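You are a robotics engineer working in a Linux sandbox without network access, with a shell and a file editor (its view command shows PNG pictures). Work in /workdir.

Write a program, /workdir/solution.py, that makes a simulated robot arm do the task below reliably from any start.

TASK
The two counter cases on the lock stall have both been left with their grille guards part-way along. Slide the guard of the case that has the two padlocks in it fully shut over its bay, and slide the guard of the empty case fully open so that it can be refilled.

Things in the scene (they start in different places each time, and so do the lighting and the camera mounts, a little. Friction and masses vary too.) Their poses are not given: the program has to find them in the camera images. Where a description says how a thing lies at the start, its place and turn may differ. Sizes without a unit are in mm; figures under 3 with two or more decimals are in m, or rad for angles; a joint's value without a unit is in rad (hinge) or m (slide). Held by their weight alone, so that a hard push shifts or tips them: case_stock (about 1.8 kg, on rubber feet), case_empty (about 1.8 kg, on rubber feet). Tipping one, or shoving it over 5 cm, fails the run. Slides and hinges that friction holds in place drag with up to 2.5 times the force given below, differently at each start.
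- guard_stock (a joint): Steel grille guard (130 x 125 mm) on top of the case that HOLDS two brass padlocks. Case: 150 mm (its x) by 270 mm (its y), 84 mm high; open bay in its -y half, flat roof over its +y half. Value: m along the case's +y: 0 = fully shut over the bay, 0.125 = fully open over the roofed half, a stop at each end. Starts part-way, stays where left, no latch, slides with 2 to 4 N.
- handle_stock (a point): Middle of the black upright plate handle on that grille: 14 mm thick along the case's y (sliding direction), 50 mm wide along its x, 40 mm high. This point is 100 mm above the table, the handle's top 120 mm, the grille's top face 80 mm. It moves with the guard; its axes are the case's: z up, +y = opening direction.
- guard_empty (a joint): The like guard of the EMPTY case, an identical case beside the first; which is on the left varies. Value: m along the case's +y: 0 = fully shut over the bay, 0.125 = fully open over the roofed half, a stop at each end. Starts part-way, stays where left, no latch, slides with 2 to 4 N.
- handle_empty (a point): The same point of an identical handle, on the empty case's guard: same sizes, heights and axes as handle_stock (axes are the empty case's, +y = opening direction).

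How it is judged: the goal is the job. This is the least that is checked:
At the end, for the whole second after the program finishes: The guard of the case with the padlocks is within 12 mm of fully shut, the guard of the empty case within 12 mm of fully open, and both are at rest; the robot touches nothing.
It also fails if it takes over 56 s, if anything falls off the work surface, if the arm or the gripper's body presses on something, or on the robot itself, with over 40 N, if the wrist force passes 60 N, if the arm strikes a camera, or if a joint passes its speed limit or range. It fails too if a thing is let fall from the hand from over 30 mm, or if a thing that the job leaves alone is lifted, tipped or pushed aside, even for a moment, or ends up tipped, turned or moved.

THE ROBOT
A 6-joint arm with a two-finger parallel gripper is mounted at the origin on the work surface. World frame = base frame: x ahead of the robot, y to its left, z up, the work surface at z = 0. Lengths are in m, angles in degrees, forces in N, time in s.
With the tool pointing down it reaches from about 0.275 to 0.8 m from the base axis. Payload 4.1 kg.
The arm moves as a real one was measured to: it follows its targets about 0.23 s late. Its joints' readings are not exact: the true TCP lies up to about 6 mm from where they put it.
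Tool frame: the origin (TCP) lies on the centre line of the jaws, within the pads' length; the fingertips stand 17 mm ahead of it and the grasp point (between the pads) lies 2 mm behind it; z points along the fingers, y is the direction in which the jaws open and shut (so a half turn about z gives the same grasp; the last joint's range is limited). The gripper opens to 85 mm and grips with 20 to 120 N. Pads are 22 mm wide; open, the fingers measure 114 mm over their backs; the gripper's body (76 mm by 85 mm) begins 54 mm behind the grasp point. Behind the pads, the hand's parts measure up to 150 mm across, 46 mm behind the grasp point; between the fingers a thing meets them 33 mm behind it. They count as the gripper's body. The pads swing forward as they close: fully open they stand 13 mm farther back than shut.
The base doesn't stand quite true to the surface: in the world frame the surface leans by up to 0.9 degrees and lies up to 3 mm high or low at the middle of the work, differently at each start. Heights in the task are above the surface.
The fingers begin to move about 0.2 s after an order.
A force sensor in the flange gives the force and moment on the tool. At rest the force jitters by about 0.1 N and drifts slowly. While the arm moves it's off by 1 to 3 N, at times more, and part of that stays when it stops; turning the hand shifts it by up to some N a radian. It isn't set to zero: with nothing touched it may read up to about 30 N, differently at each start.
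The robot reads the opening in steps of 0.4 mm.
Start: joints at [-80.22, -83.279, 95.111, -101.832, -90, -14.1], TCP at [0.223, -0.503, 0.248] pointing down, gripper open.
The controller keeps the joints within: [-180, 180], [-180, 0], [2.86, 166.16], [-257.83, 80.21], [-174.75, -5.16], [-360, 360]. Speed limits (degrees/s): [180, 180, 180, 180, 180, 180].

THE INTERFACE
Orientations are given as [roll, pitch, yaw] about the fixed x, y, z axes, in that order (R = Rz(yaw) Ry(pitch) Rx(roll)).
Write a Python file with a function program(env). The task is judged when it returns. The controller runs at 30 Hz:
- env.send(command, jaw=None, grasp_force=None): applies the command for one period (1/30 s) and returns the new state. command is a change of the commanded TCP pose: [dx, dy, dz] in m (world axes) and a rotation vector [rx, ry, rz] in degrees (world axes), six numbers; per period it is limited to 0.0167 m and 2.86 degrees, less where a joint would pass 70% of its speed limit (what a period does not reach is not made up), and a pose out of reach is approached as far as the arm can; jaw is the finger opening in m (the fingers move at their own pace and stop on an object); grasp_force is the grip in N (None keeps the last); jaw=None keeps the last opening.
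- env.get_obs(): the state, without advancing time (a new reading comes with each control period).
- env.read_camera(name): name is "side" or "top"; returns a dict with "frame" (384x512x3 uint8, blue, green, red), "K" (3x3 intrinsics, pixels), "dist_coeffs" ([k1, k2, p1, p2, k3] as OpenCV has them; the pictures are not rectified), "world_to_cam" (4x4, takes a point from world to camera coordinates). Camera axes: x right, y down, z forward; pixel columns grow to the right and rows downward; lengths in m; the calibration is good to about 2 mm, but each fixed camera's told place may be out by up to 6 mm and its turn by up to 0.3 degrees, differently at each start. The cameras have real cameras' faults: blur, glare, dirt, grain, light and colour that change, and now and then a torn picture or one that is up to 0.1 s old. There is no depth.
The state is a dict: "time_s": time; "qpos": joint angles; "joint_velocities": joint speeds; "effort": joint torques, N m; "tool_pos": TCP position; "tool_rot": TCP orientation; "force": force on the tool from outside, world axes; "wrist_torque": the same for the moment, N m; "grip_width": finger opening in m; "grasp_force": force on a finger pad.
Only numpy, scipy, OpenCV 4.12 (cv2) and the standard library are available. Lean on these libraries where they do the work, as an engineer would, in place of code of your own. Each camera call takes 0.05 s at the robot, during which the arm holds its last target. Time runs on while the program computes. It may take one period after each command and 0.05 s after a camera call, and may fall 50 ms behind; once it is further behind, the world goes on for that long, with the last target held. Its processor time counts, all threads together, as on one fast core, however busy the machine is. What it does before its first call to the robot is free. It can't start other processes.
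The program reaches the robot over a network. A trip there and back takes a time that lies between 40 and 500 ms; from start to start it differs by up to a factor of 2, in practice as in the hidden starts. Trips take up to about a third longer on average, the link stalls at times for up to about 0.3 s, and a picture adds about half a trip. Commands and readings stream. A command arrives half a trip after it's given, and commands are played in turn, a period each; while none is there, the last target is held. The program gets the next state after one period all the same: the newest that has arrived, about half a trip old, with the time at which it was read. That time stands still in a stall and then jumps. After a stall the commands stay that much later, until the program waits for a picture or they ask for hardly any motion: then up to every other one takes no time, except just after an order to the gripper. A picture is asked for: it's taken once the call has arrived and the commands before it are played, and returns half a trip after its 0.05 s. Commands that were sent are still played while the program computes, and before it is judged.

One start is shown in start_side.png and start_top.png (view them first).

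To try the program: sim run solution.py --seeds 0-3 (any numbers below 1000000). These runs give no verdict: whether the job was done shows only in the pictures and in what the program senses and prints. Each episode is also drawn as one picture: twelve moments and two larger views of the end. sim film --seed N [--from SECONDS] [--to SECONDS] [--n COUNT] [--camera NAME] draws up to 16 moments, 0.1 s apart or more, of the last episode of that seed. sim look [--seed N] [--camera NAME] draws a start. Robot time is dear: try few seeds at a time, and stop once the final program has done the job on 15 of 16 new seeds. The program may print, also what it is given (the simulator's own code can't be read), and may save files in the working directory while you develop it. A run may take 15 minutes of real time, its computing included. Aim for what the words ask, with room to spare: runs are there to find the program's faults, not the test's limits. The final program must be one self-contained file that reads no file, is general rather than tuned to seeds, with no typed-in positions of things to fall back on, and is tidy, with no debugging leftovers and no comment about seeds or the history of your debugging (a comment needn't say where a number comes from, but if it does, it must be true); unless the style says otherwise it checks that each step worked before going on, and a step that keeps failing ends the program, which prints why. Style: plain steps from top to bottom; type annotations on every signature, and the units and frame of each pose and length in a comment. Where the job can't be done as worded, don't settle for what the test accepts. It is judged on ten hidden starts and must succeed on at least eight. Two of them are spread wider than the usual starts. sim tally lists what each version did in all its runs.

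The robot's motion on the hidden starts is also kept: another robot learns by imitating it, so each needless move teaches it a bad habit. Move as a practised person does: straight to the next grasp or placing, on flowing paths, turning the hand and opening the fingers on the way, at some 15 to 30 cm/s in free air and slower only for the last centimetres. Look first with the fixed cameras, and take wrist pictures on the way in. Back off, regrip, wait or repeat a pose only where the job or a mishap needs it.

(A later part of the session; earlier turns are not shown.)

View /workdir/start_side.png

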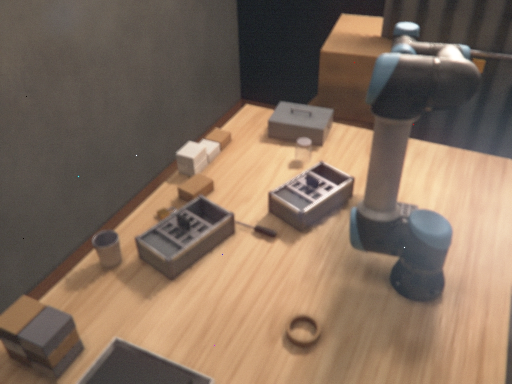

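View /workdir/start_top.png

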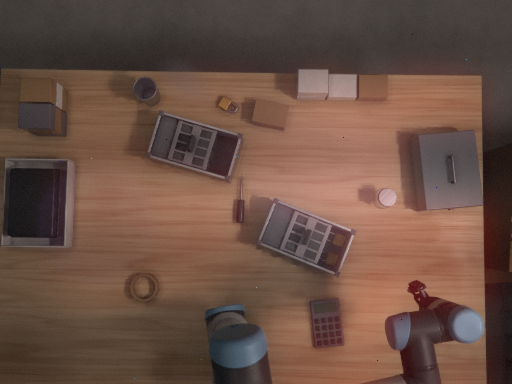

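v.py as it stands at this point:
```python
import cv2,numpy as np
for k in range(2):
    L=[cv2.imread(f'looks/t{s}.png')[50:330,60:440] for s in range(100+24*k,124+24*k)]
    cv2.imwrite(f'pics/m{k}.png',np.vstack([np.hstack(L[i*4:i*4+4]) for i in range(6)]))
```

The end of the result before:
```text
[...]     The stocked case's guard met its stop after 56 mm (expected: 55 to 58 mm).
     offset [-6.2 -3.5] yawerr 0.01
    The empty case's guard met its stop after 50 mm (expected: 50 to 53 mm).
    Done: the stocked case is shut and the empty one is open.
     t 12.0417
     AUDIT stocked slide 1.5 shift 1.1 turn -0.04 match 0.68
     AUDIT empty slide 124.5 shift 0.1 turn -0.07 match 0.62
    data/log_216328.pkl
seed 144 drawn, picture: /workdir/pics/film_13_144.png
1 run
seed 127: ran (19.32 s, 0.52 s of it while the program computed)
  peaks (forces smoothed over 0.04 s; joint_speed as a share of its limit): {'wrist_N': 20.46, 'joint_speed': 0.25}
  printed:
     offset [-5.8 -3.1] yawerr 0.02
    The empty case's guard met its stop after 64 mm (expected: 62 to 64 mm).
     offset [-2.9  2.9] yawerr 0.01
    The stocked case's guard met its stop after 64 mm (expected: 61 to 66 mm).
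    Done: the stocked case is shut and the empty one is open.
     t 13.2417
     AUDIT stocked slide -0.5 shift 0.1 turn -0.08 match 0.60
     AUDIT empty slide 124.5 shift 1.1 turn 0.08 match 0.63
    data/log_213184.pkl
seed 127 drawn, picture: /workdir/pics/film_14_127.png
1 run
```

```bash
cd /workdir; cat > fault.py <<'E'

_tell=tell_apart
def tell_apart(*a):
    r=_tell(*a); c=r['stocked']; c.centre=c.centre+0.025*axes(c.yaw)[1]; return r
E
cat solution.py fault.py wrap.py > probe.py; sim run probe.py --seeds 2; sed -n '1,75p;165,500p' solution.py; awk 'length>110' solution.py
```

```text
seed 2: ran (31.48 s, 0.73 s of it while the program computed)
  peaks (forces smoothed over 0.04 s; joint_speed as a share of its limit): {'wrist_N': 11.58, 'joint_speed': 0.2}
  printed:
     offset [-3.9 -2.3] yawerr 0.01
    The empty case's guard met its stop after 64 mm (expected: 63 to 64 mm).
     offset [3.5 6.8] yawerr 0.01
    Mishap: no stop was felt at the end of the guard's travel.
     offset [2.5 5.4] yawerr 0.01
    The stocked case's guard met its stop after 22 mm (expected: 20 to 23 mm).
    Done: the stocked case is shut and the empty one is open.
     t 25.4167
     AUDIT stocked slide -1.5 shift 26.1 turn 0.00 match 0.63
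     AUDIT empty slide 124.5 shift 1.0 turn -0.08 match 0.53
    data/log_210097.pkl
seed 2 drawn, picture: /workdir/pics/film_15_2.png
1 run
"""Shut the guard of the case that holds the padlocks and open that of the empty case.

The top camera finds both cases by matching drawings of the grille and the rim. The
fingers then close loosely round each handle and slide it until the wrist feels the stop.
They do not pinch it: on a leaning surface a firm grip would lift the case off its feet.

Units: m, s, N and rad, unless a comment says otherwise.
World frame: the robot's base, z up from the work surface.
Case frame: origin in the middle of the case, z up, +y the way its guard opens.
"""
from collections.abc import Iterator
from dataclasses import dataclass
from itertools import chain
from typing import Any

import cv2
import numpy as np
from scipy.interpolate import BSpline, make_interp_spline
from scipy.optimize import minimize_scalar

# The cases (m; pairs are half sizes along the case's x and y).
CASE_HALF = (0.075, 0.135)
INSIDE_HALF = (0.060, 0.120)  # clear of the rim
GUARD_HALF = (0.065, 0.0625)
HANDLE_HALF = (0.025, 0.007)
RIM_WIDTH = 0.008
BAR_PITCH = 0.030  # along the case's x
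BAR_WIDTH = 0.007
WINDOW_SPAN = (0.0135, 0.0495)  # from the handle, either way along the case's y
TRAVEL = 0.125  # from fully shut to fully open
GOALS = {"stocked": 0.0, "empty": TRAVEL}  # where each guard must end, from fully shut
DECK_Z = 0.081  # world height of the grille and the rim round it

# Looking.
REACH = (0.25, 0.85)  # m from the base axis: where guards are looked for
COARSE_STEP = 0.003  # m per pixel, about that of the top camera
FINE_STEP = 0.001  # m per pixel
MIN_MATCH = 0.37  # correlation of the drawings with the picture
MIN_BRASS_LEAD = 1.3  # yellowness of the stocked bay over that of any other half case

# Moving.
PERIOD = 1 / 30  # s
HANDLE_Z = 0.115  # world height of the TCP with the fingers round a handle, m
CARRY_Z = 0.195  # world height of the TCP clear of the handles, m
CORNER = 0.1  # m of level flight that blend into a rise or a descent
CRUISE_SPEED = 0.28  # m/s
SLIDE_SPEED = 0.15  # m/s
CREEP_SPEED = 0.007  # m/s, while feeling for a stop
MAX_LEAD = 0.0035  # m that a creeping target may run ahead of the reading; bounds the push
SPEED_UP = 0.5  # m/s^2
SLOW_DOWN = 0.3  # m/s^2
TURN_RATE = 1.35  # rad/s, just under the controller's limit
JAW_OPEN = 0.085  # m
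JAW_LOOSE = 0.018  # m, a little more than the handle's thickness
DOWNHILL = 0.05  # m of descent per m slid, so that the pad's friction holds the case down

# Checking.
ARRIVAL_TOLERANCE = 0.008  # m between the TCP's target and its reading
MAX_AIM_ERROR = 0.022  # m by which camera and arm may disagree on a handle's place
TOUCH_FORCE = 0.3  # N on a pad: a closing finger has met the handle
USUAL_DRAG = 5.0  # N, until the guard's own has been felt
STOP_FORCE = 3.0  # N over the guard's drag: it has met its stop
BLOCKED_FORCE = 25.0  # N: something is in the way
STOP_WINDOW = 0.005  # m either side of the expected stretch in which the stop must be felt
END_TOLERANCE = 0.005  # m from its end at which the camera counts a guard as done
TRIES = 3


class StepFailed(Exception):
    """A step did not work; the message says why."""


@dataclass
class Case:
    centre: np.ndarray  # middle of the case, world xy, m
        half = tuple(np.array(drawing.shape) // 2 * FINE_STEP + play)
        view = rectify(edges, camera, place, yaw, half, FINE_STEP)
        score = cv2.matchTemplate(view, drawing, cv2.TM_CCOEFF_NORMED)
        shift = np.unravel_index(score.argmax(), score.shape) - np.array(score.shape) // 2
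        return float(score.max()), place + FINE_STEP * shift @ axes(yaw)

    def case_at(yaw: float) -> Case:
        """The best fit with the case turned by yaw (rad about world z)."""
        guard_match, handle = locate(guard, yaw, (0.008, 0.008))
        rim_match, centre = locate(rim, yaw, (0.008, TRAVEL / 2 + 0.008))
        return Case(centre, handle, yaw, (guard_match + rim_match) / 2)

    best = minimize_scalar(lambda yaw: -case_at(yaw).match, method="bounded",
                           bounds=(rough_yaw - 0.12, rough_yaw + 0.12), options={"xatol": 0.001})
    return case_at(float(best.x))


def inspect_halves(picture: np.ndarray, camera: dict[str, Any], case: Case) -> tuple[list[float], list[float]]:
    """Yellowness and lightness of the case's -y and +y halves, relative to its own grey."""
    view = rectify(cv2.GaussianBlur(picture, (0, 0), 1.5), camera, case.centre, case.yaw,
                   INSIDE_HALF, COARSE_STEP)
    halves = np.array_split(view / np.median(view, axis=(0, 1)), 2, axis=1)
    green_over_blue = [half[..., 1] - half[..., 0] for half in halves]
    return ([float(np.percentile(excess, 95) - np.median(excess)) for excess in green_over_blue],
            [float(np.percentile(half.mean(axis=2), 25)) for half in halves])


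def measure_cases(picture: np.ndarray, camera: dict[str, Any]) -> list[Case]:
    """Both cases in an undistorted top picture, each up to a half turn."""
    # Steel stands out from wood in blue and green; evening out the contrast undoes haze.
    edges = detail(np.log(picture[..., :2].mean(axis=2) + 10), COARSE_STEP)
    edges /= np.sqrt(cv2.GaussianBlur(edges ** 2, (0, 0), 4) + 0.03 ** 2)
    fits = [fit_case(edges, camera, *spot) for spot in spot_guards(edges, camera)]
    cases = sorted((fit for fit in fits if fit.match > MIN_MATCH), key=lambda fit: -fit.match)[:2]
    if len(cases) < 2:
        raise StepFailed(f"the top camera shows {len(cases)} of the 2 cases")
    return cases


def tell_apart(picture: np.ndarray, camera: dict[str, Any], cases: list[Case]) -> dict[str, Case]:
    """Name the cases by their contents and settle which way each one opens."""
    # The yellowest of the four half cases is the bay with the brass padlocks.
    yellow, light = map(np.array, zip(*(inspect_halves(picture, camera, case) for case in cases)))
    if yellow.max() < MIN_BRASS_LEAD * np.sort(yellow, axis=None)[-2]:
        raise StepFailed("cannot tell which case holds the padlocks")
    which, half = np.unravel_index(yellow.argmax(), yellow.shape)
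    stock, empty = cases[which], cases[1 - which]
    stock.yaw += np.pi * half

    # The empty bay is darker than its roof; in a near tie the cases are taken to face alike.
    roof_lead = light[1 - which, 1] - light[1 - which, 0]
    if roof_lead + 0.1 * np.cos(empty.yaw - stock.yaw) < 0:
        empty.yaw += np.pi
    return {"stocked": stock, "empty": empty}


def recognise(known: Case, cases: list[Case]) -> Case:
    """The one among newly measured cases that was seen before, facing as it did then."""
    case = min(cases, key=lambda other: np.linalg.norm(other.centre - known.centre))
    if np.linalg.norm(case.centre - known.centre) > CASE_HALF[0]:
        raise StepFailed("a case is no longer where it was")
    case.yaw = nearest_half_turn(case.yaw, known.yaw)
    return case


def find_cases(env: Any, known: dict[str, Case]) -> dict[str, Case]:
    """Both cases by name, from the top camera; known holds the previous look, if any."""
    frames = []
    for _ in range(TRIES):
        shots = [env.read_camera("top") for _ in range(3)]
        frames += [shot["frame"] for shot in shots]
        camera = shots[0]
        # The median rids the picture of tears and some grain.
        picture = cv2.undistort(np.median(frames, axis=0).astype(np.float32),
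                                np.asarray(camera["K"]), np.asarray(camera["dist_coeffs"]))
        try:
            cases = measure_cases(picture, camera)
            if known:
                return {name: recognise(case, cases) for name, case in known.items()}
            return tell_apart(picture, camera, cases)
        except StepFailed as failure:
            print(f"Unclear picture: {failure}.")
    raise StepFailed("the cases could not be made out")


# ---------------------------------------------------------------- moving the arm

class Arm:
    """Streams poses of the downward-pointing tool and keeps the newest reading."""

    def __init__(self, env: Any) -> None:
        self.env = env
        self.state = env.get_obs()
        self.adopt_reading()

    def adopt_reading(self) -> None:
        """At rest and touching nothing: take the pose as the target and the force as zero."""
        self.target = self.position  # commanded TCP, world, m
        self.yaw = float(np.radians(self.state["tool_rot"][2]))  # commanded, about world z, rad
        self.force_zero = np.array(self.state["force"])  # world axes, N

    @property
    def position(self) -> np.ndarray:
        """Measured TCP, world, m."""
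        return np.array(self.state["tool_pos"])

    @property
    def force(self) -> np.ndarray:
        """Force on the tool from outside, world axes, N."""
        return self.state["force"] - self.force_zero

    def step(self, target: np.ndarray, yaw: float, jaw: float | None = None) -> None:
        """Command one period: TCP (world, m), yaw (rad about world z) and opening (m)."""
        self.state = self.env.send([*(target - self.target), 0, 0, np.degrees(yaw - self.yaw)], jaw=jaw)
        self.target, self.yaw = target, yaw

    def hold(self, seconds: float, jaw: float | None = None) -> Iterator[None]:
        """Order an opening (m), if given, and keep the target; yields after each period."""
        for tick in range(round(seconds / PERIOD)):
            self.step(self.target, self.yaw, jaw if tick == 0 else None)
            yield

    def creep(self, heading: np.ndarray, seconds: float) -> Iterator[None]:
        """Edge along heading (world, about unit length); yields after each period."""
        for _ in range(round(seconds / PERIOD)):
            room = MAX_LEAD - (self.target - self.position) @ heading  # m
            self.step(self.target + heading * np.clip(room, 0, CREEP_SPEED * PERIOD), self.yaw)
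            yield

    def glide(self, path: np.ndarray, yaw: float, speed: float, end_speed: float) -> Iterator[None]:
        """Run along a dense path (world, m) while turning to yaw (rad); yields after each period.

        Starts from rest, reaches at most speed and arrives at end_speed (both m/s).
        """
        along = np.r_[0, np.cumsum(np.linalg.norm(np.diff(path, axis=0), axis=1))]  # m
        middles = (along[1:] + along[:-1]) / 2  # m
        ramps = np.minimum(2 * SPEED_UP * middles, end_speed ** 2 + 2 * SLOW_DOWN * (along[-1] - middles))
        times = np.r_[0, np.cumsum(np.diff(along) / np.minimum(speed, np.sqrt(ramps)))]  # s
        # The eased turn peaks at 1.5 times its mean rate; a long one slows the whole move.
        duration = max(times[-1], 1.5 * abs(yaw - self.yaw) / TURN_RATE)  # s
        shares = np.linspace(0, 1, int(np.ceil(duration / PERIOD)) + 1)[1:]
        targets = make_interp_spline(times / times[-1], path, k=1)(shares)  # world, m
        yaws = self.yaw + (yaw - self.yaw) * shares ** 2 * (3 - 2 * shares)  # rad
        for target, turned in zip(targets, yaws):
            rising = target[2] > self.target[2] + 1e-6
            if not rising and np.linalg.norm(self.force) > BLOCKED_FORCE:
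                raise StepFailed("the hand ran into something")
            self.step(target, turned)
            yield

    def follow(self, path: np.ndarray, yaw: float) -> None:
        """Run the whole of a dense path (world, m) through free air, turning to yaw (rad)."""
        for _ in self.glide(path, yaw, CRUISE_SPEED, 0.0):
            pass

    def fly_to(self, goal: np.ndarray, yaw: float) -> None:
        """Arch over the handles to goal (world, m) and yaw (rad) in one sweep."""
        leave, arrive = (np.r_[end[:2], max(end[2], CARRY_Z)] for end in (self.target, goal))  # world, m
        blend = (arrive - leave) * CORNER / max(np.linalg.norm(arrive - leave), 2 * CORNER)  # m
        corners = np.array([self.target, leave, leave + blend, arrive - blend, arrive, goal])
        curve = BSpline([0, 0, 0, 1, 2, 3, 4, 4, 4], corners, 2)
        self.follow(curve(np.linspace(0, 4, 800)), yaw)


# ---------------------------------------------------------------- the job

def close_round_handle(arm: Arm, way: np.ndarray) -> np.ndarray:
    """Close the fingers loosely round the handle, which centres it between them.

    Returns the least and the most (m) that it stood ahead of the TCP along way (world unit
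    vector), from the openings just before and after a finger met it.
    """
    widths, forces, touching = [JAW_OPEN], [arm.force @ way], [False]  # m; N along way
    for _ in arm.hold(3.0, JAW_LOOSE):
        widths.append(arm.state["grip_width"])
        forces.append(arm.force @ way)
        touching.append(arm.state["grasp_force"] > TOUCH_FORCE)
        if arm.force[2] > BLOCKED_FORCE:
            raise StepFailed("a finger came down on something")
        if widths[-1] < JAW_LOOSE + 0.002:
            break
    else:
        raise StepFailed("the fingers did not close round the handle")
    if np.linalg.norm(arm.position - arm.target) > ARRIVAL_TOLERANCE:
        raise StepFailed("the hand did not reach the handle")

    gaps = np.minimum(np.array(widths) / 2 - HANDLE_HALF[1], MAX_AIM_ERROR)  # pad to centred handle, m
    if not any(touching):
        return np.array([-gaps[-1], gaps[-1]])
    met = touching.index(True)
    side = np.sign(np.median(forces[met:]) - np.median(forces[:met][-5:]))
    return np.sort(side * gaps[met - 1:met + 1])


def push_to_stop(arm: Arm, way: np.ndarray, nearest: float, farthest: float) -> float:
    """Push along way (world unit vector) to a stop expected from nearest to farthest (m) away.

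    Returns the distance at which it was felt, m.
    """
    start = arm.target  # world, m
    heading = way - [0, 0, DOWNHILL]  # world, m per m slid
    path = np.linspace(start, start + heading * max(nearest, 0.001), 200)  # world, m
    drags = [USUAL_DRAG]  # N
    for _ in chain(arm.glide(path, arm.yaw, SLIDE_SPEED, CREEP_SPEED), arm.creep(heading, 8.0)):
        gone = float((arm.position - start) @ way)  # m
        push = float(-arm.force @ way)  # N
        if gone < nearest - STOP_WINDOW:
            if push > BLOCKED_FORCE:
                raise StepFailed("the guard jammed short of its end")
            if gone > JAW_LOOSE / 2:  # the pad is surely on the handle by now
                drags.append(push)
        elif push > np.median(drags) + STOP_FORCE:
            return gone
        elif gone > farthest + STOP_WINDOW:
            break
    raise StepFailed("no stop was felt at the end of the guard's travel")


def let_go(arm: Arm) -> None:
    """Stop pushing and open the fingers; return as soon as they are off the handle."""
    arm.step(arm.target + np.clip(arm.position - arm.target, -0.002, 0.002), arm.yaw, JAW_OPEN)
    if not any(arm.state["grip_width"] > JAW_LOOSE + 0.004 for _ in arm.hold(2.0)):
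        raise StepFailed("the fingers did not open")


def slide_guard(arm: Arm, name: str, case: Case) -> None:
    """Take the named case's guard to its end stop and let go of it."""
    to_go = GOALS[name] - case.slide  # m along the case's y
    way = np.r_[np.sign(to_go) * axes(case.yaw)[1], 0]  # world unit vector
    slack = JAW_LOOSE / 2 - HANDLE_HALF[1]  # m between a pad and the centred handle
    try:
        arm.fly_to(np.r_[case.handle, HANDLE_Z], nearest_half_turn(case.yaw, arm.yaw))
        nearest, farthest = abs(to_go) + slack + close_round_handle(arm, way)  # m along way
        gone = push_to_stop(arm, way, nearest, farthest)  # m along way
    finally:
        let_go(arm)
    print(f"The {name} case's guard met its stop after {gone * 1000:.0f} mm "
          f"(expected: {nearest * 1000:.0f} to {farthest * 1000:.0f} mm).")


def lift_clear(arm: Arm) -> None:
    """Rise straight up until the fingers are over the handles."""
    arm.follow(np.linspace(arm.target, np.r_[arm.target[:2], CARRY_Z], 200), arm.yaw)
    if not any(arm.position[2] > CARRY_Z - 0.01 for _ in arm.hold(2.0)):
        raise StepFailed("the hand did not rise clear of the handle")


def set_guards(env: Any) -> None:
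    """Look, then slide both guards, the nearer first; after a mishap stand back and look again."""
    arm = Arm(env)
    aside, aside_yaw = arm.target, arm.yaw  # out of the camera's way: world, m and rad
    cases = find_cases(env, {})
    to_do = list(GOALS)
    for _ in range(TRIES):
        try:
            for name in sorted(to_do, key=lambda name: np.linalg.norm(cases[name].handle - aside[:2])):
                slide_guard(arm, name, cases[name])
            lift_clear(arm)
            return
        except StepFailed as failure:
            print(f"Mishap: {failure}.")
        arm.fly_to(aside, aside_yaw)
        for _ in arm.hold(0.8):
            pass
        arm.adopt_reading()
        cases = find_cases(env, cases)
        to_do = [name for name, goal in GOALS.items() if abs(cases[name].slide - goal) > END_TOLERANCE]
        if not to_do:
            return
    raise StepFailed(f"after {TRIES} tries a guard is still not at its end ({', '.join(to_do)})")


def program(env: Any) -> None:
    """Do the job, or say why it could not be done."""
    try:
        set_guards(env)
        print("Done: the stocked case is shut and the empty one is open.")
    except StepFailed as failure:
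        print(f"Gave up: {failure}.")
def inspect_halves(picture: np.ndarray, camera: dict[str, Any], case: Case) -> tuple[list[float], list[float]]:
```

```bash
cd /workdir; python3 - <<'E'
s=open('solution.py').read()
s=s.replace("camera: dict[str, Any], case: Case) -> tuple[list","camera: dict[str, Any],\n                   case: Case) -> tuple[list")
open('solution.py','w').write(s)
E
sim run solution.py --seeds 5000-5007
```

```text
seed 5000: ran (14.66 s, 0.26 s of it while the program computed)
  peaks (forces smoothed over 0.04 s; joint_speed as a share of its limit): {'wrist_N': 16.46, 'joint_speed': 0.18}
  printed:
    The stocked case's guard met its stop after 72 mm (expected: 71 to 74 mm).
    The empty case's guard met its stop after 65 mm (expected: 62 to 67 mm).
    Done: the stocked case is shut and the empty one is open.
seed 5001: ran (15.25 s, 0.3 s of it while the program computed)
  peaks (forces smoothed over 0.04 s; joint_speed as a share of its limit): {'wrist_N': 22.23, 'joint_speed': 0.17}
  printed:
    The stocked case's guard met its stop after 54 mm (expected: 50 to 55 mm).
    The empty case's guard met its stop after 81 mm (expected: 78 to 83 mm).
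    Done: the stocked case is shut and the empty one is open.
seed 5002: ran (14.32 s, 0.28 s of it while the program computed)
  peaks (forces smoothed over 0.04 s; joint_speed as a share of its limit): {'wrist_N': 15.0, 'joint_speed': 0.17}
  printed:
    The empty case's guard met its stop after 63 mm (expected: 63 to 65 mm).
    The stocked case's guard met its stop after 69 mm (expected: 66 to 69 mm).
    Done: the stocked case is shut and the empty one is open.
seed 5003: ran (14.14 s, 0.28 s of it while the program computed)
  peaks (forces smoothed over 0.04 s; joint_speed as a share of its limit): {'wrist_N': 14.47, 'joint_speed': 0.19}
  printed:
    The empty case's guard met its stop after 74 mm (expected: 70 to 75 mm).
    The stocked case's guard met its stop after 52 mm (expected: 49 to 54 mm).
    Done: the stocked case is shut and the empty one is open.
seed 5004: ran (15.27 s, 0.28 s of it while the program computed)
  peaks (forces smoothed over 0.04 s; joint_speed as a share of its limit): {'wrist_N': 24.42, 'joint_speed': 0.27}
  printed:
    The stocked case's guard met its stop after 62 mm (expected: 60 to 63 mm).
    The empty case's guard met its stop after 81 mm (expected: 78 to 83 mm).
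    Done: the stocked case is shut and the empty one is open.
seed 5005: ran (14.66 s, 0.28 s of it while the program computed)
  peaks (forces smoothed over 0.04 s; joint_speed as a share of its limit): {'wrist_N': 14.8, 'joint_speed': 0.41}
  printed:
    The stocked case's guard met its stop after 83 mm (expected: 81 to 86 mm).
    The empty case's guard met its stop after 60 mm (expected: 58 to 61 mm).
    Done: the stocked case is shut and the empty one is open.
seed 5006: ran (14.57 s, 0.28 s of it while the program computed)
  peaks (forces smoothed over 0.04 s; joint_speed as a share of its limit): {'wrist_N': 14.25, 'joint_speed': 0.23}
  printed:
    The empty case's guard met its stop after 68 mm (expected: 66 to 68 mm).
    The stocked case's guard met its stop after 74 mm (expected: 71 to 76 mm).
    Done: the stocked case is shut and the empty one is open.
seed 5007: ran (14.37 s, 0.26 s of it while the program computed)
  peaks (forces smoothed over 0.04 s; joint_speed as a share of its limit): {'wrist_N': 16.22, 'joint_speed': 0.16}
  printed:
    The stocked case's guard met its stop after 53 mm (expected: 52 to 57 mm).
    The empty case's guard met its stop after 74 mm (expected: 70 to 75 mm).
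    Done: the stocked case is shut and the empty one is open.
seed 5000 drawn, picture: /workdir/pics/film_23_5000.png
seed 5001 drawn, picture: /workdir/pics/film_23_5001.png
seed 5002 drawn, picture: /workdir/pics/film_23_5002.png
seed 5003 drawn, picture: /workdir/pics/film_23_5003.png
seed 5004 drawn, picture: /workdir/pics/film_23_5004.png
seed 5005 drawn, picture: /workdir/pics/film_23_5005.png
seed 5006 drawn, picture: /workdir/pics/film_23_5006.png
seed 5007 drawn, picture: /workdir/pics/film_23_5007.png
8 run
```

```bash
cd /workdir; sim run solution.py --seeds 5008-5015 | grep -v drawn; sim tally
cat > v.py <<'E'
import cv2,numpy as np,glob
for k in range(2):
    L=[cv2.resize(cv2.imread(glob.glob(f'pics/film_*_{s}.png')[0])[675:],None,fx=.8,fy=.8,interpolation=cv2.INTER_AREA) for s in range(5000+8*k,5008+8*k)]
    cv2.imwrite(f'pics/e{k}.png',np.vstack([np.hstack(L[i*2:i*2+2]) for i in range(4)]))
E
python3 v.py
```

View /workdir/pics/e0.png

View /workdir/pics/e1.png

```text
seed 5008: ran (13.72 s, 0.26 s of it while the program computed)
  peaks (forces smoothed over 0.04 s; joint_speed as a share of its limit): {'wrist_N': 16.71, 'joint_speed': 0.17}
  printed:
    The empty case's guard met its stop after 79 mm (expected: 79 to 82 mm).
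    The stocked case's guard met its stop after 63 mm (expected: 60 to 65 mm).
    Done: the stocked case is shut and the empty one is open.
seed 5009: ran (14.87 s, 0.25 s of it while the program computed)
  peaks (forces smoothed over 0.04 s; joint_speed as a share of its limit): {'wrist_N': 20.79, 'joint_speed': 0.17}
  printed:
    The stocked case's guard met its stop after 59 mm (expected: 56 to 61 mm).
    The empty case's guard met its stop after 61 mm (expected: 57 to 62 mm).
    Done: the stocked case is shut and the empty one is open.
seed 5010: ran (14.55 s, 0.27 s of it while the program computed)
  peaks (forces smoothed over 0.04 s; joint_speed as a share of its limit): {'wrist_N': 19.61, 'joint_speed': 0.19}
  printed:
    The stocked case's guard met its stop after 45 mm (expected: 44 to 47 mm).
    The empty case's guard met its stop after 59 mm (expected: 58 to 60 mm).
    Done: the stocked case is shut and the empty one is open.
seed 5011: ran (15.58 s, 0.28 s of it while the program computed)
  peaks (forces smoothed over 0.04 s; joint_speed as a share of its limit): {'wrist_N': 16.76, 'joint_speed': 0.17}
  printed:
    The empty case's guard met its stop after 52 mm (expected: 50 to 55 mm).
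    The stocked case's guard met its stop after 80 mm (expected: 76 to 81 mm).
    Done: the stocked case is shut and the empty one is open.
seed 5012: ran (15.54 s, 0.24 s of it while the program computed)
  peaks (forces smoothed over 0.04 s; joint_speed as a share of its limit): {'wrist_N': 16.95, 'joint_speed': 0.16}
  printed:
    The empty case's guard met its stop after 71 mm (expected: 70 to 71 mm).
    The stocked case's guard met its stop after 60 mm (expected: 55 to 60 mm).
    Done: the stocked case is shut and the empty one is open.
seed 5013: ran (14.32 s, 0.28 s of it while the program computed)
  peaks (forces smoothed over 0.04 s; joint_speed as a share of its limit): {'wrist_N': 13.32, 'joint_speed': 0.16}
  printed:
    The empty case's guard met its stop after 51 mm (expected: 48 to 53 mm).
    The stocked case's guard met its stop after 87 mm (expected: 83 to 88 mm).
    Done: the stocked case is shut and the empty one is open.
seed 5014: ran (15.1 s, 0.57 s of it while the program computed)
  peaks (forces smoothed over 0.04 s; joint_speed as a share of its limit): {'wrist_N': 16.56, 'joint_speed': 0.16}
  printed:
    Unclear picture: the top camera shows 1 of the 2 cases.
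    The empty case's guard met its stop after 65 mm (expected: 64 to 67 mm).
    The stocked case's guard met its stop after 45 mm (expected: 43 to 46 mm).
    Done: the stocked case is shut and the empty one is open.
seed 5015: ran (15.12 s, 0.25 s of it while the program computed)
  peaks (forces smoothed over 0.04 s; joint_speed as a share of its limit): {'wrist_N': 17.9, 'joint_speed': 0.25}
  printed:
    The stocked case's guard met its stop after 64 mm (expected: 60 to 65 mm).
    The empty case's guard met its stop after 57 mm (expected: 56 to 61 mm).
    Done: the stocked case is shut and the empty one is open.
8 run
version 1, capture.py: 4 runs, on seeds 0-3; peak wrist force 0 N, highest fall 0 mm, largest shift of a thing to be left alone 0 mm
version 2, probe.py: 2 runs, on seeds 0-1; peak wrist force 36 N, highest fall 0 mm, largest shift of a thing to be left alone 10 mm
version 3, probe.py: 4 runs, on seeds 0-3; peak wrist force 29 N, highest fall 0 mm, largest shift of a thing to be left alone 1 mm
version 4, probe.py: 4 runs, on seeds 127,144,204,239; peak wrist force 22 N, highest fall 0 mm, largest shift of a thing to be left alone 1 mm
version 5, probe.py: 1 runs, on seeds 2; peak wrist force 12 N, highest fall 0 mm, largest shift of a thing to be left alone 0 mm
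version 6, solution.py as it stands: 16 runs, on seeds 5000-5015; peak wrist force 24 N, highest fall 0 mm, largest shift of a thing to be left alone 1 mm
```

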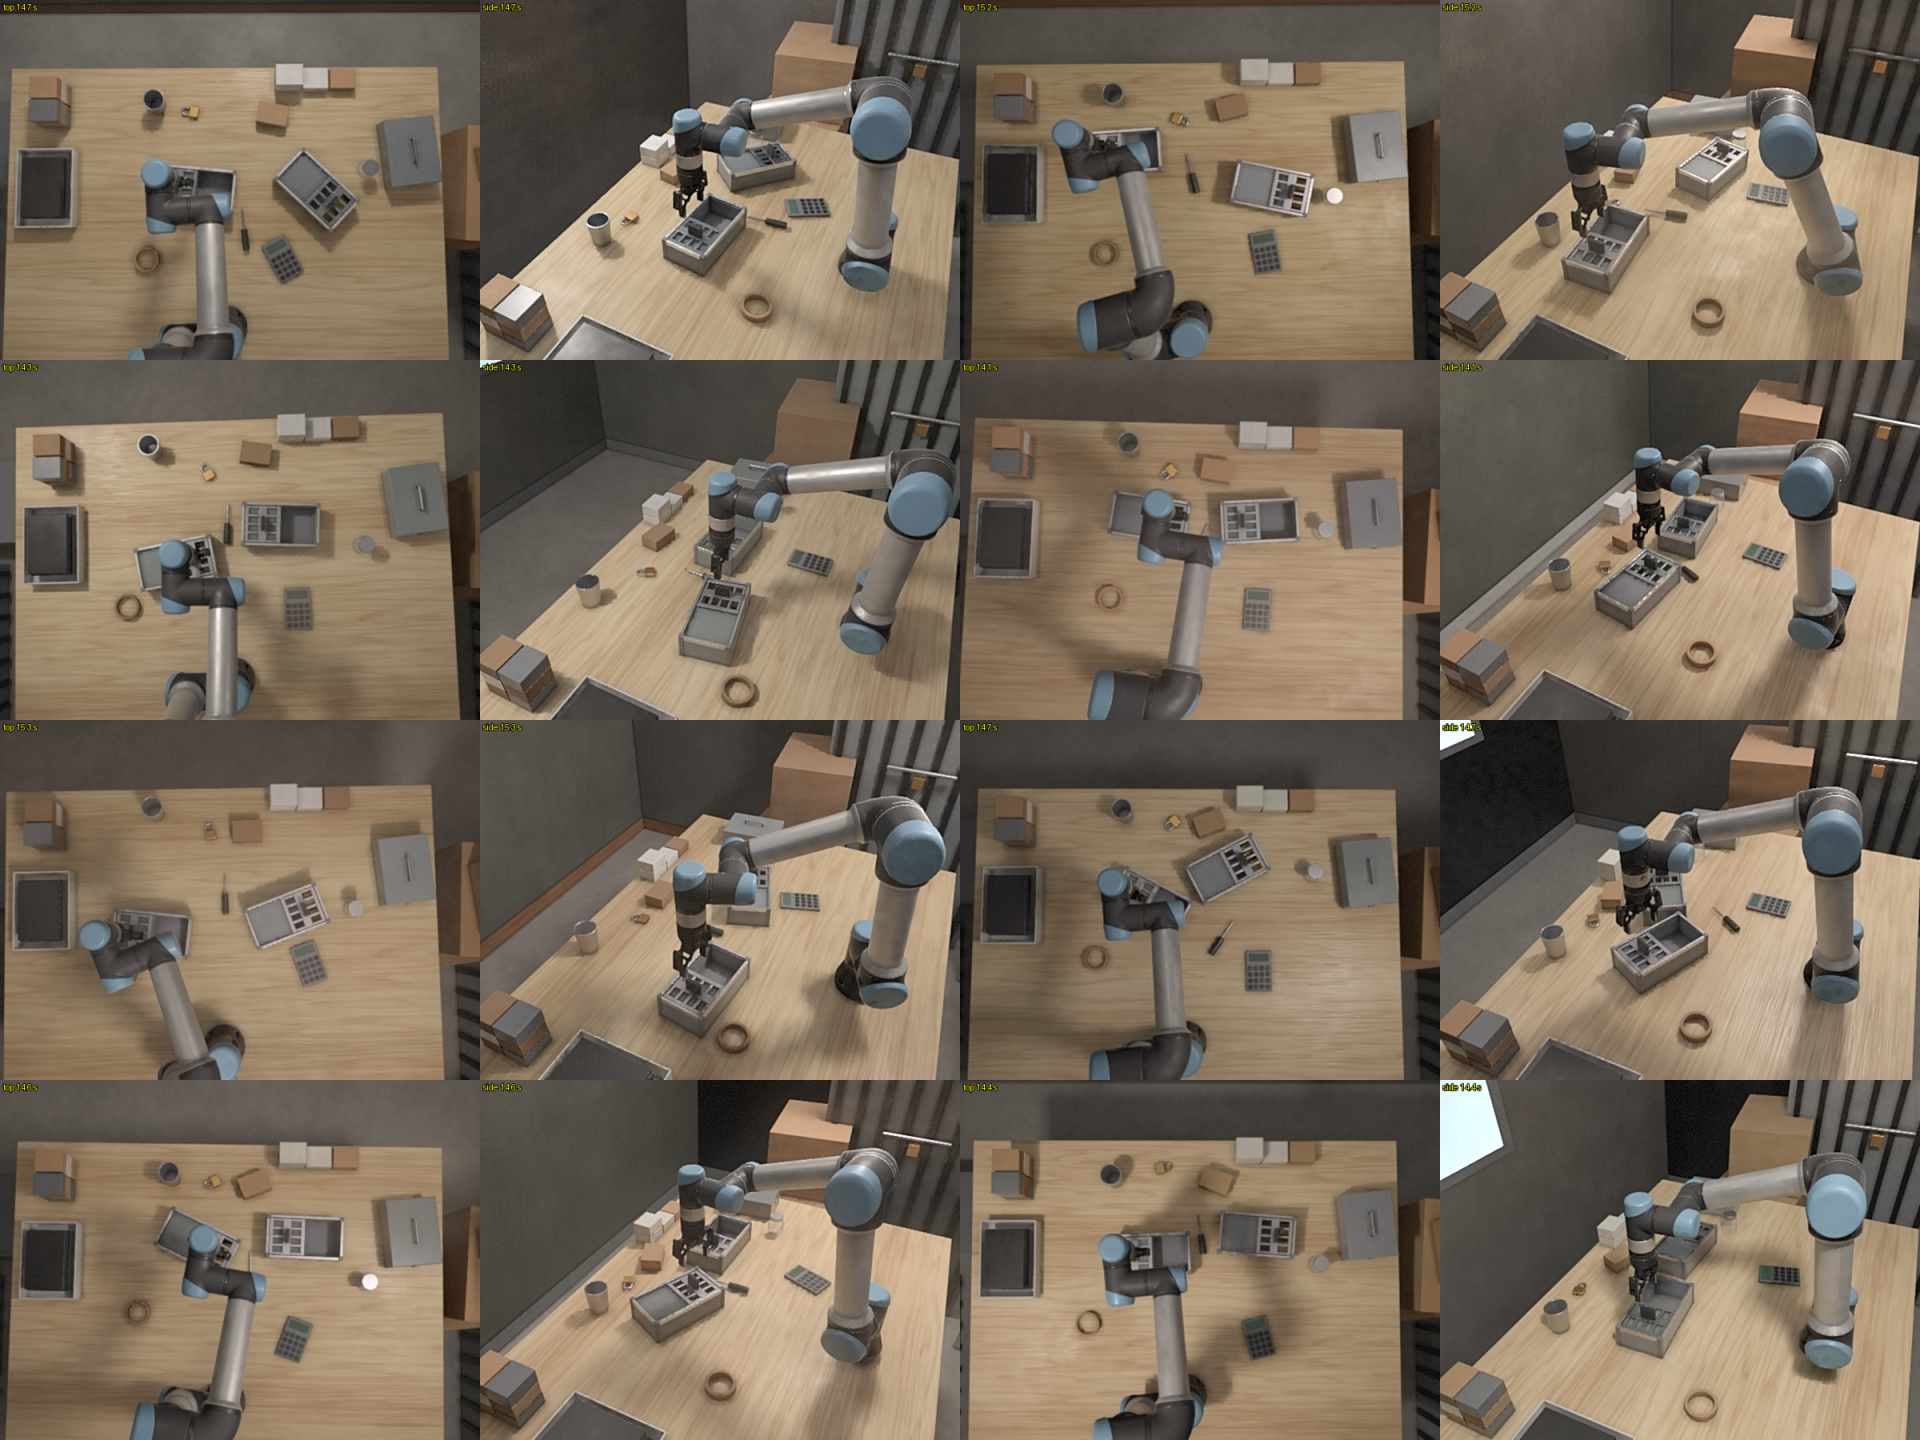

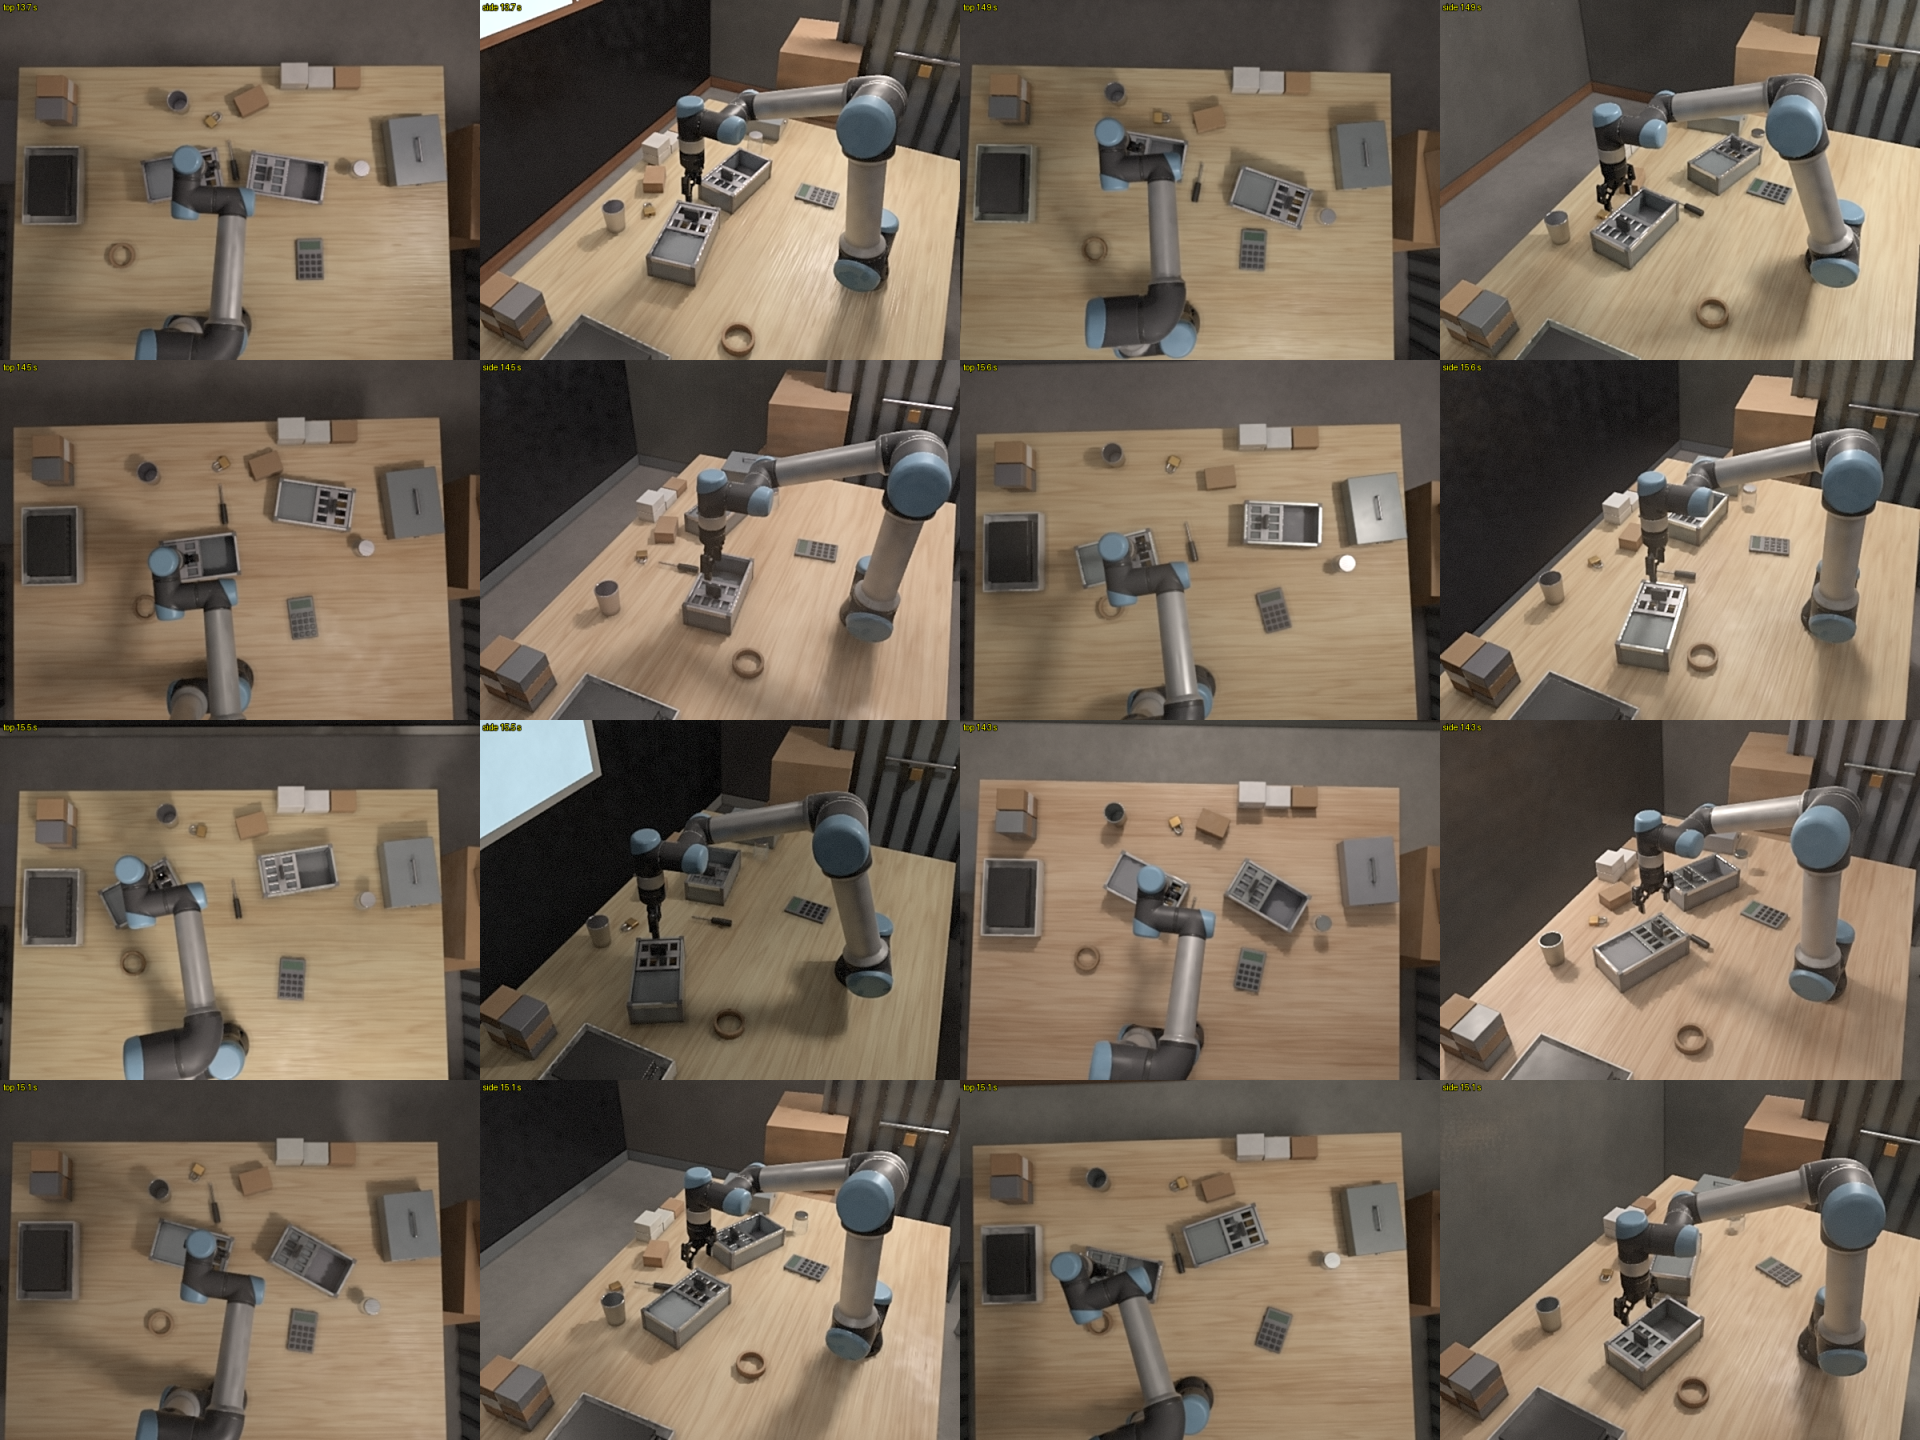

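```bash
cd /workdir; p=$(sim look --seed 5014 --camera top | awk '/picture/{print $2}'); cat > ev4.py <<E
import pickle
from solution import *
c=pickle.load(open('data/s0.pkl','rb'))['top'][0]; f=cv2.imread('$p')
pic=cv2.undistort(f.astype(np.float32),np.asarray(c['K']),np.asarray(c['dist_coeffs']))
e=detail(np.log(pic[...,:2].mean(axis=2)+10),COARSE_STEP); e/=np.sqrt(cv2.GaussianBlur(e**2,(0,0),4)+.03**2)
for s in spot_guards(e,c): print(fit_case(e,c,*s))
cv2.imwrite('pics/z.png',cv2.resize(f[100:280,130:420],None,fx=4,fy=4,interpolation=cv2.INTER_CUBIC))
E
python3 ev4.py; sim tally | tail -1
```

View /workdir/pics/z.png

```text
Case(centre=array([0.548513 , 0.1199171]), handle=array([0.54601357, 0.10610577]), yaw=-0.2503392278042457, match=0.5027572512626648)
Case(centre=array([0.02754442, 0.54693793]), handle=array([0.02997751, 0.48397699]), yaw=0.022753483744792306, match=0.2782623693346977)
Case(centre=array([0.59660013, 0.40840439]), handle=array([0.58699906, 0.46804346]), yaw=0.043475155470605466, match=0.3098035231232643)
Case(centre=array([ 0.51048095, -0.31085514]), handle=array([ 0.51292305, -0.30421916]), yaw=-0.49452526949469, match=0.47305144369602203)
version 6, solution.py as it stands: 16 runs, on seeds 5000-5015; peak wrist force 24 N, highest fall 0 mm, largest shift of a thing to be left alone 1 mm
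```

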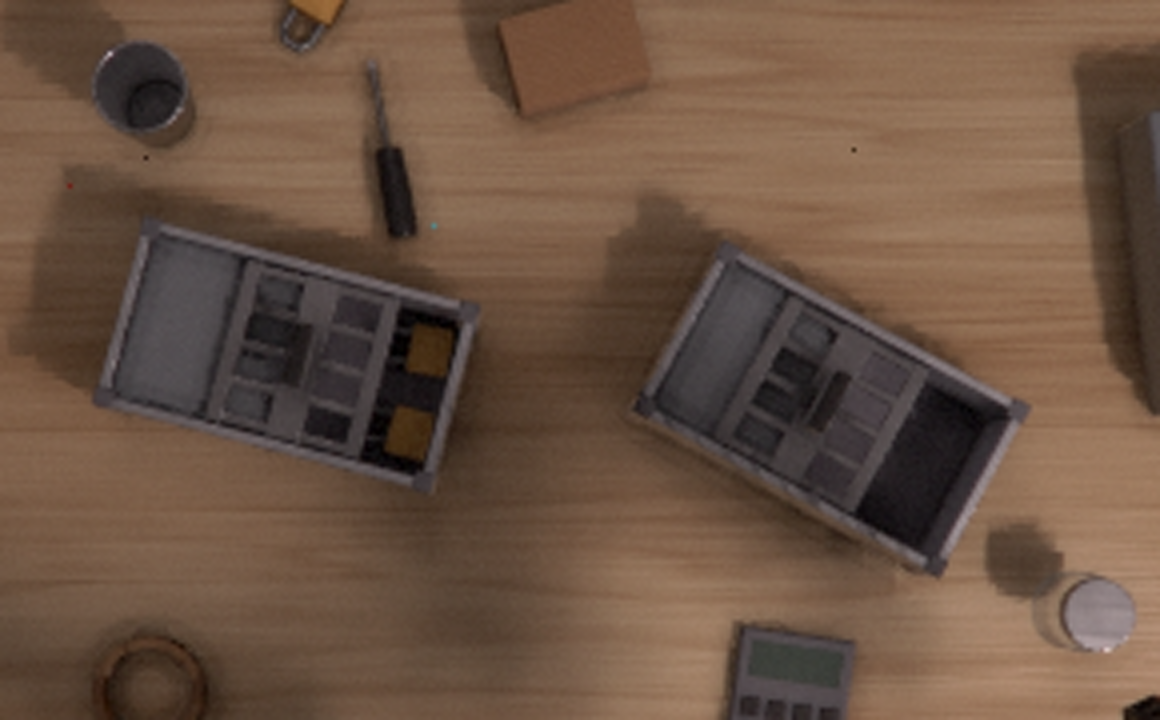

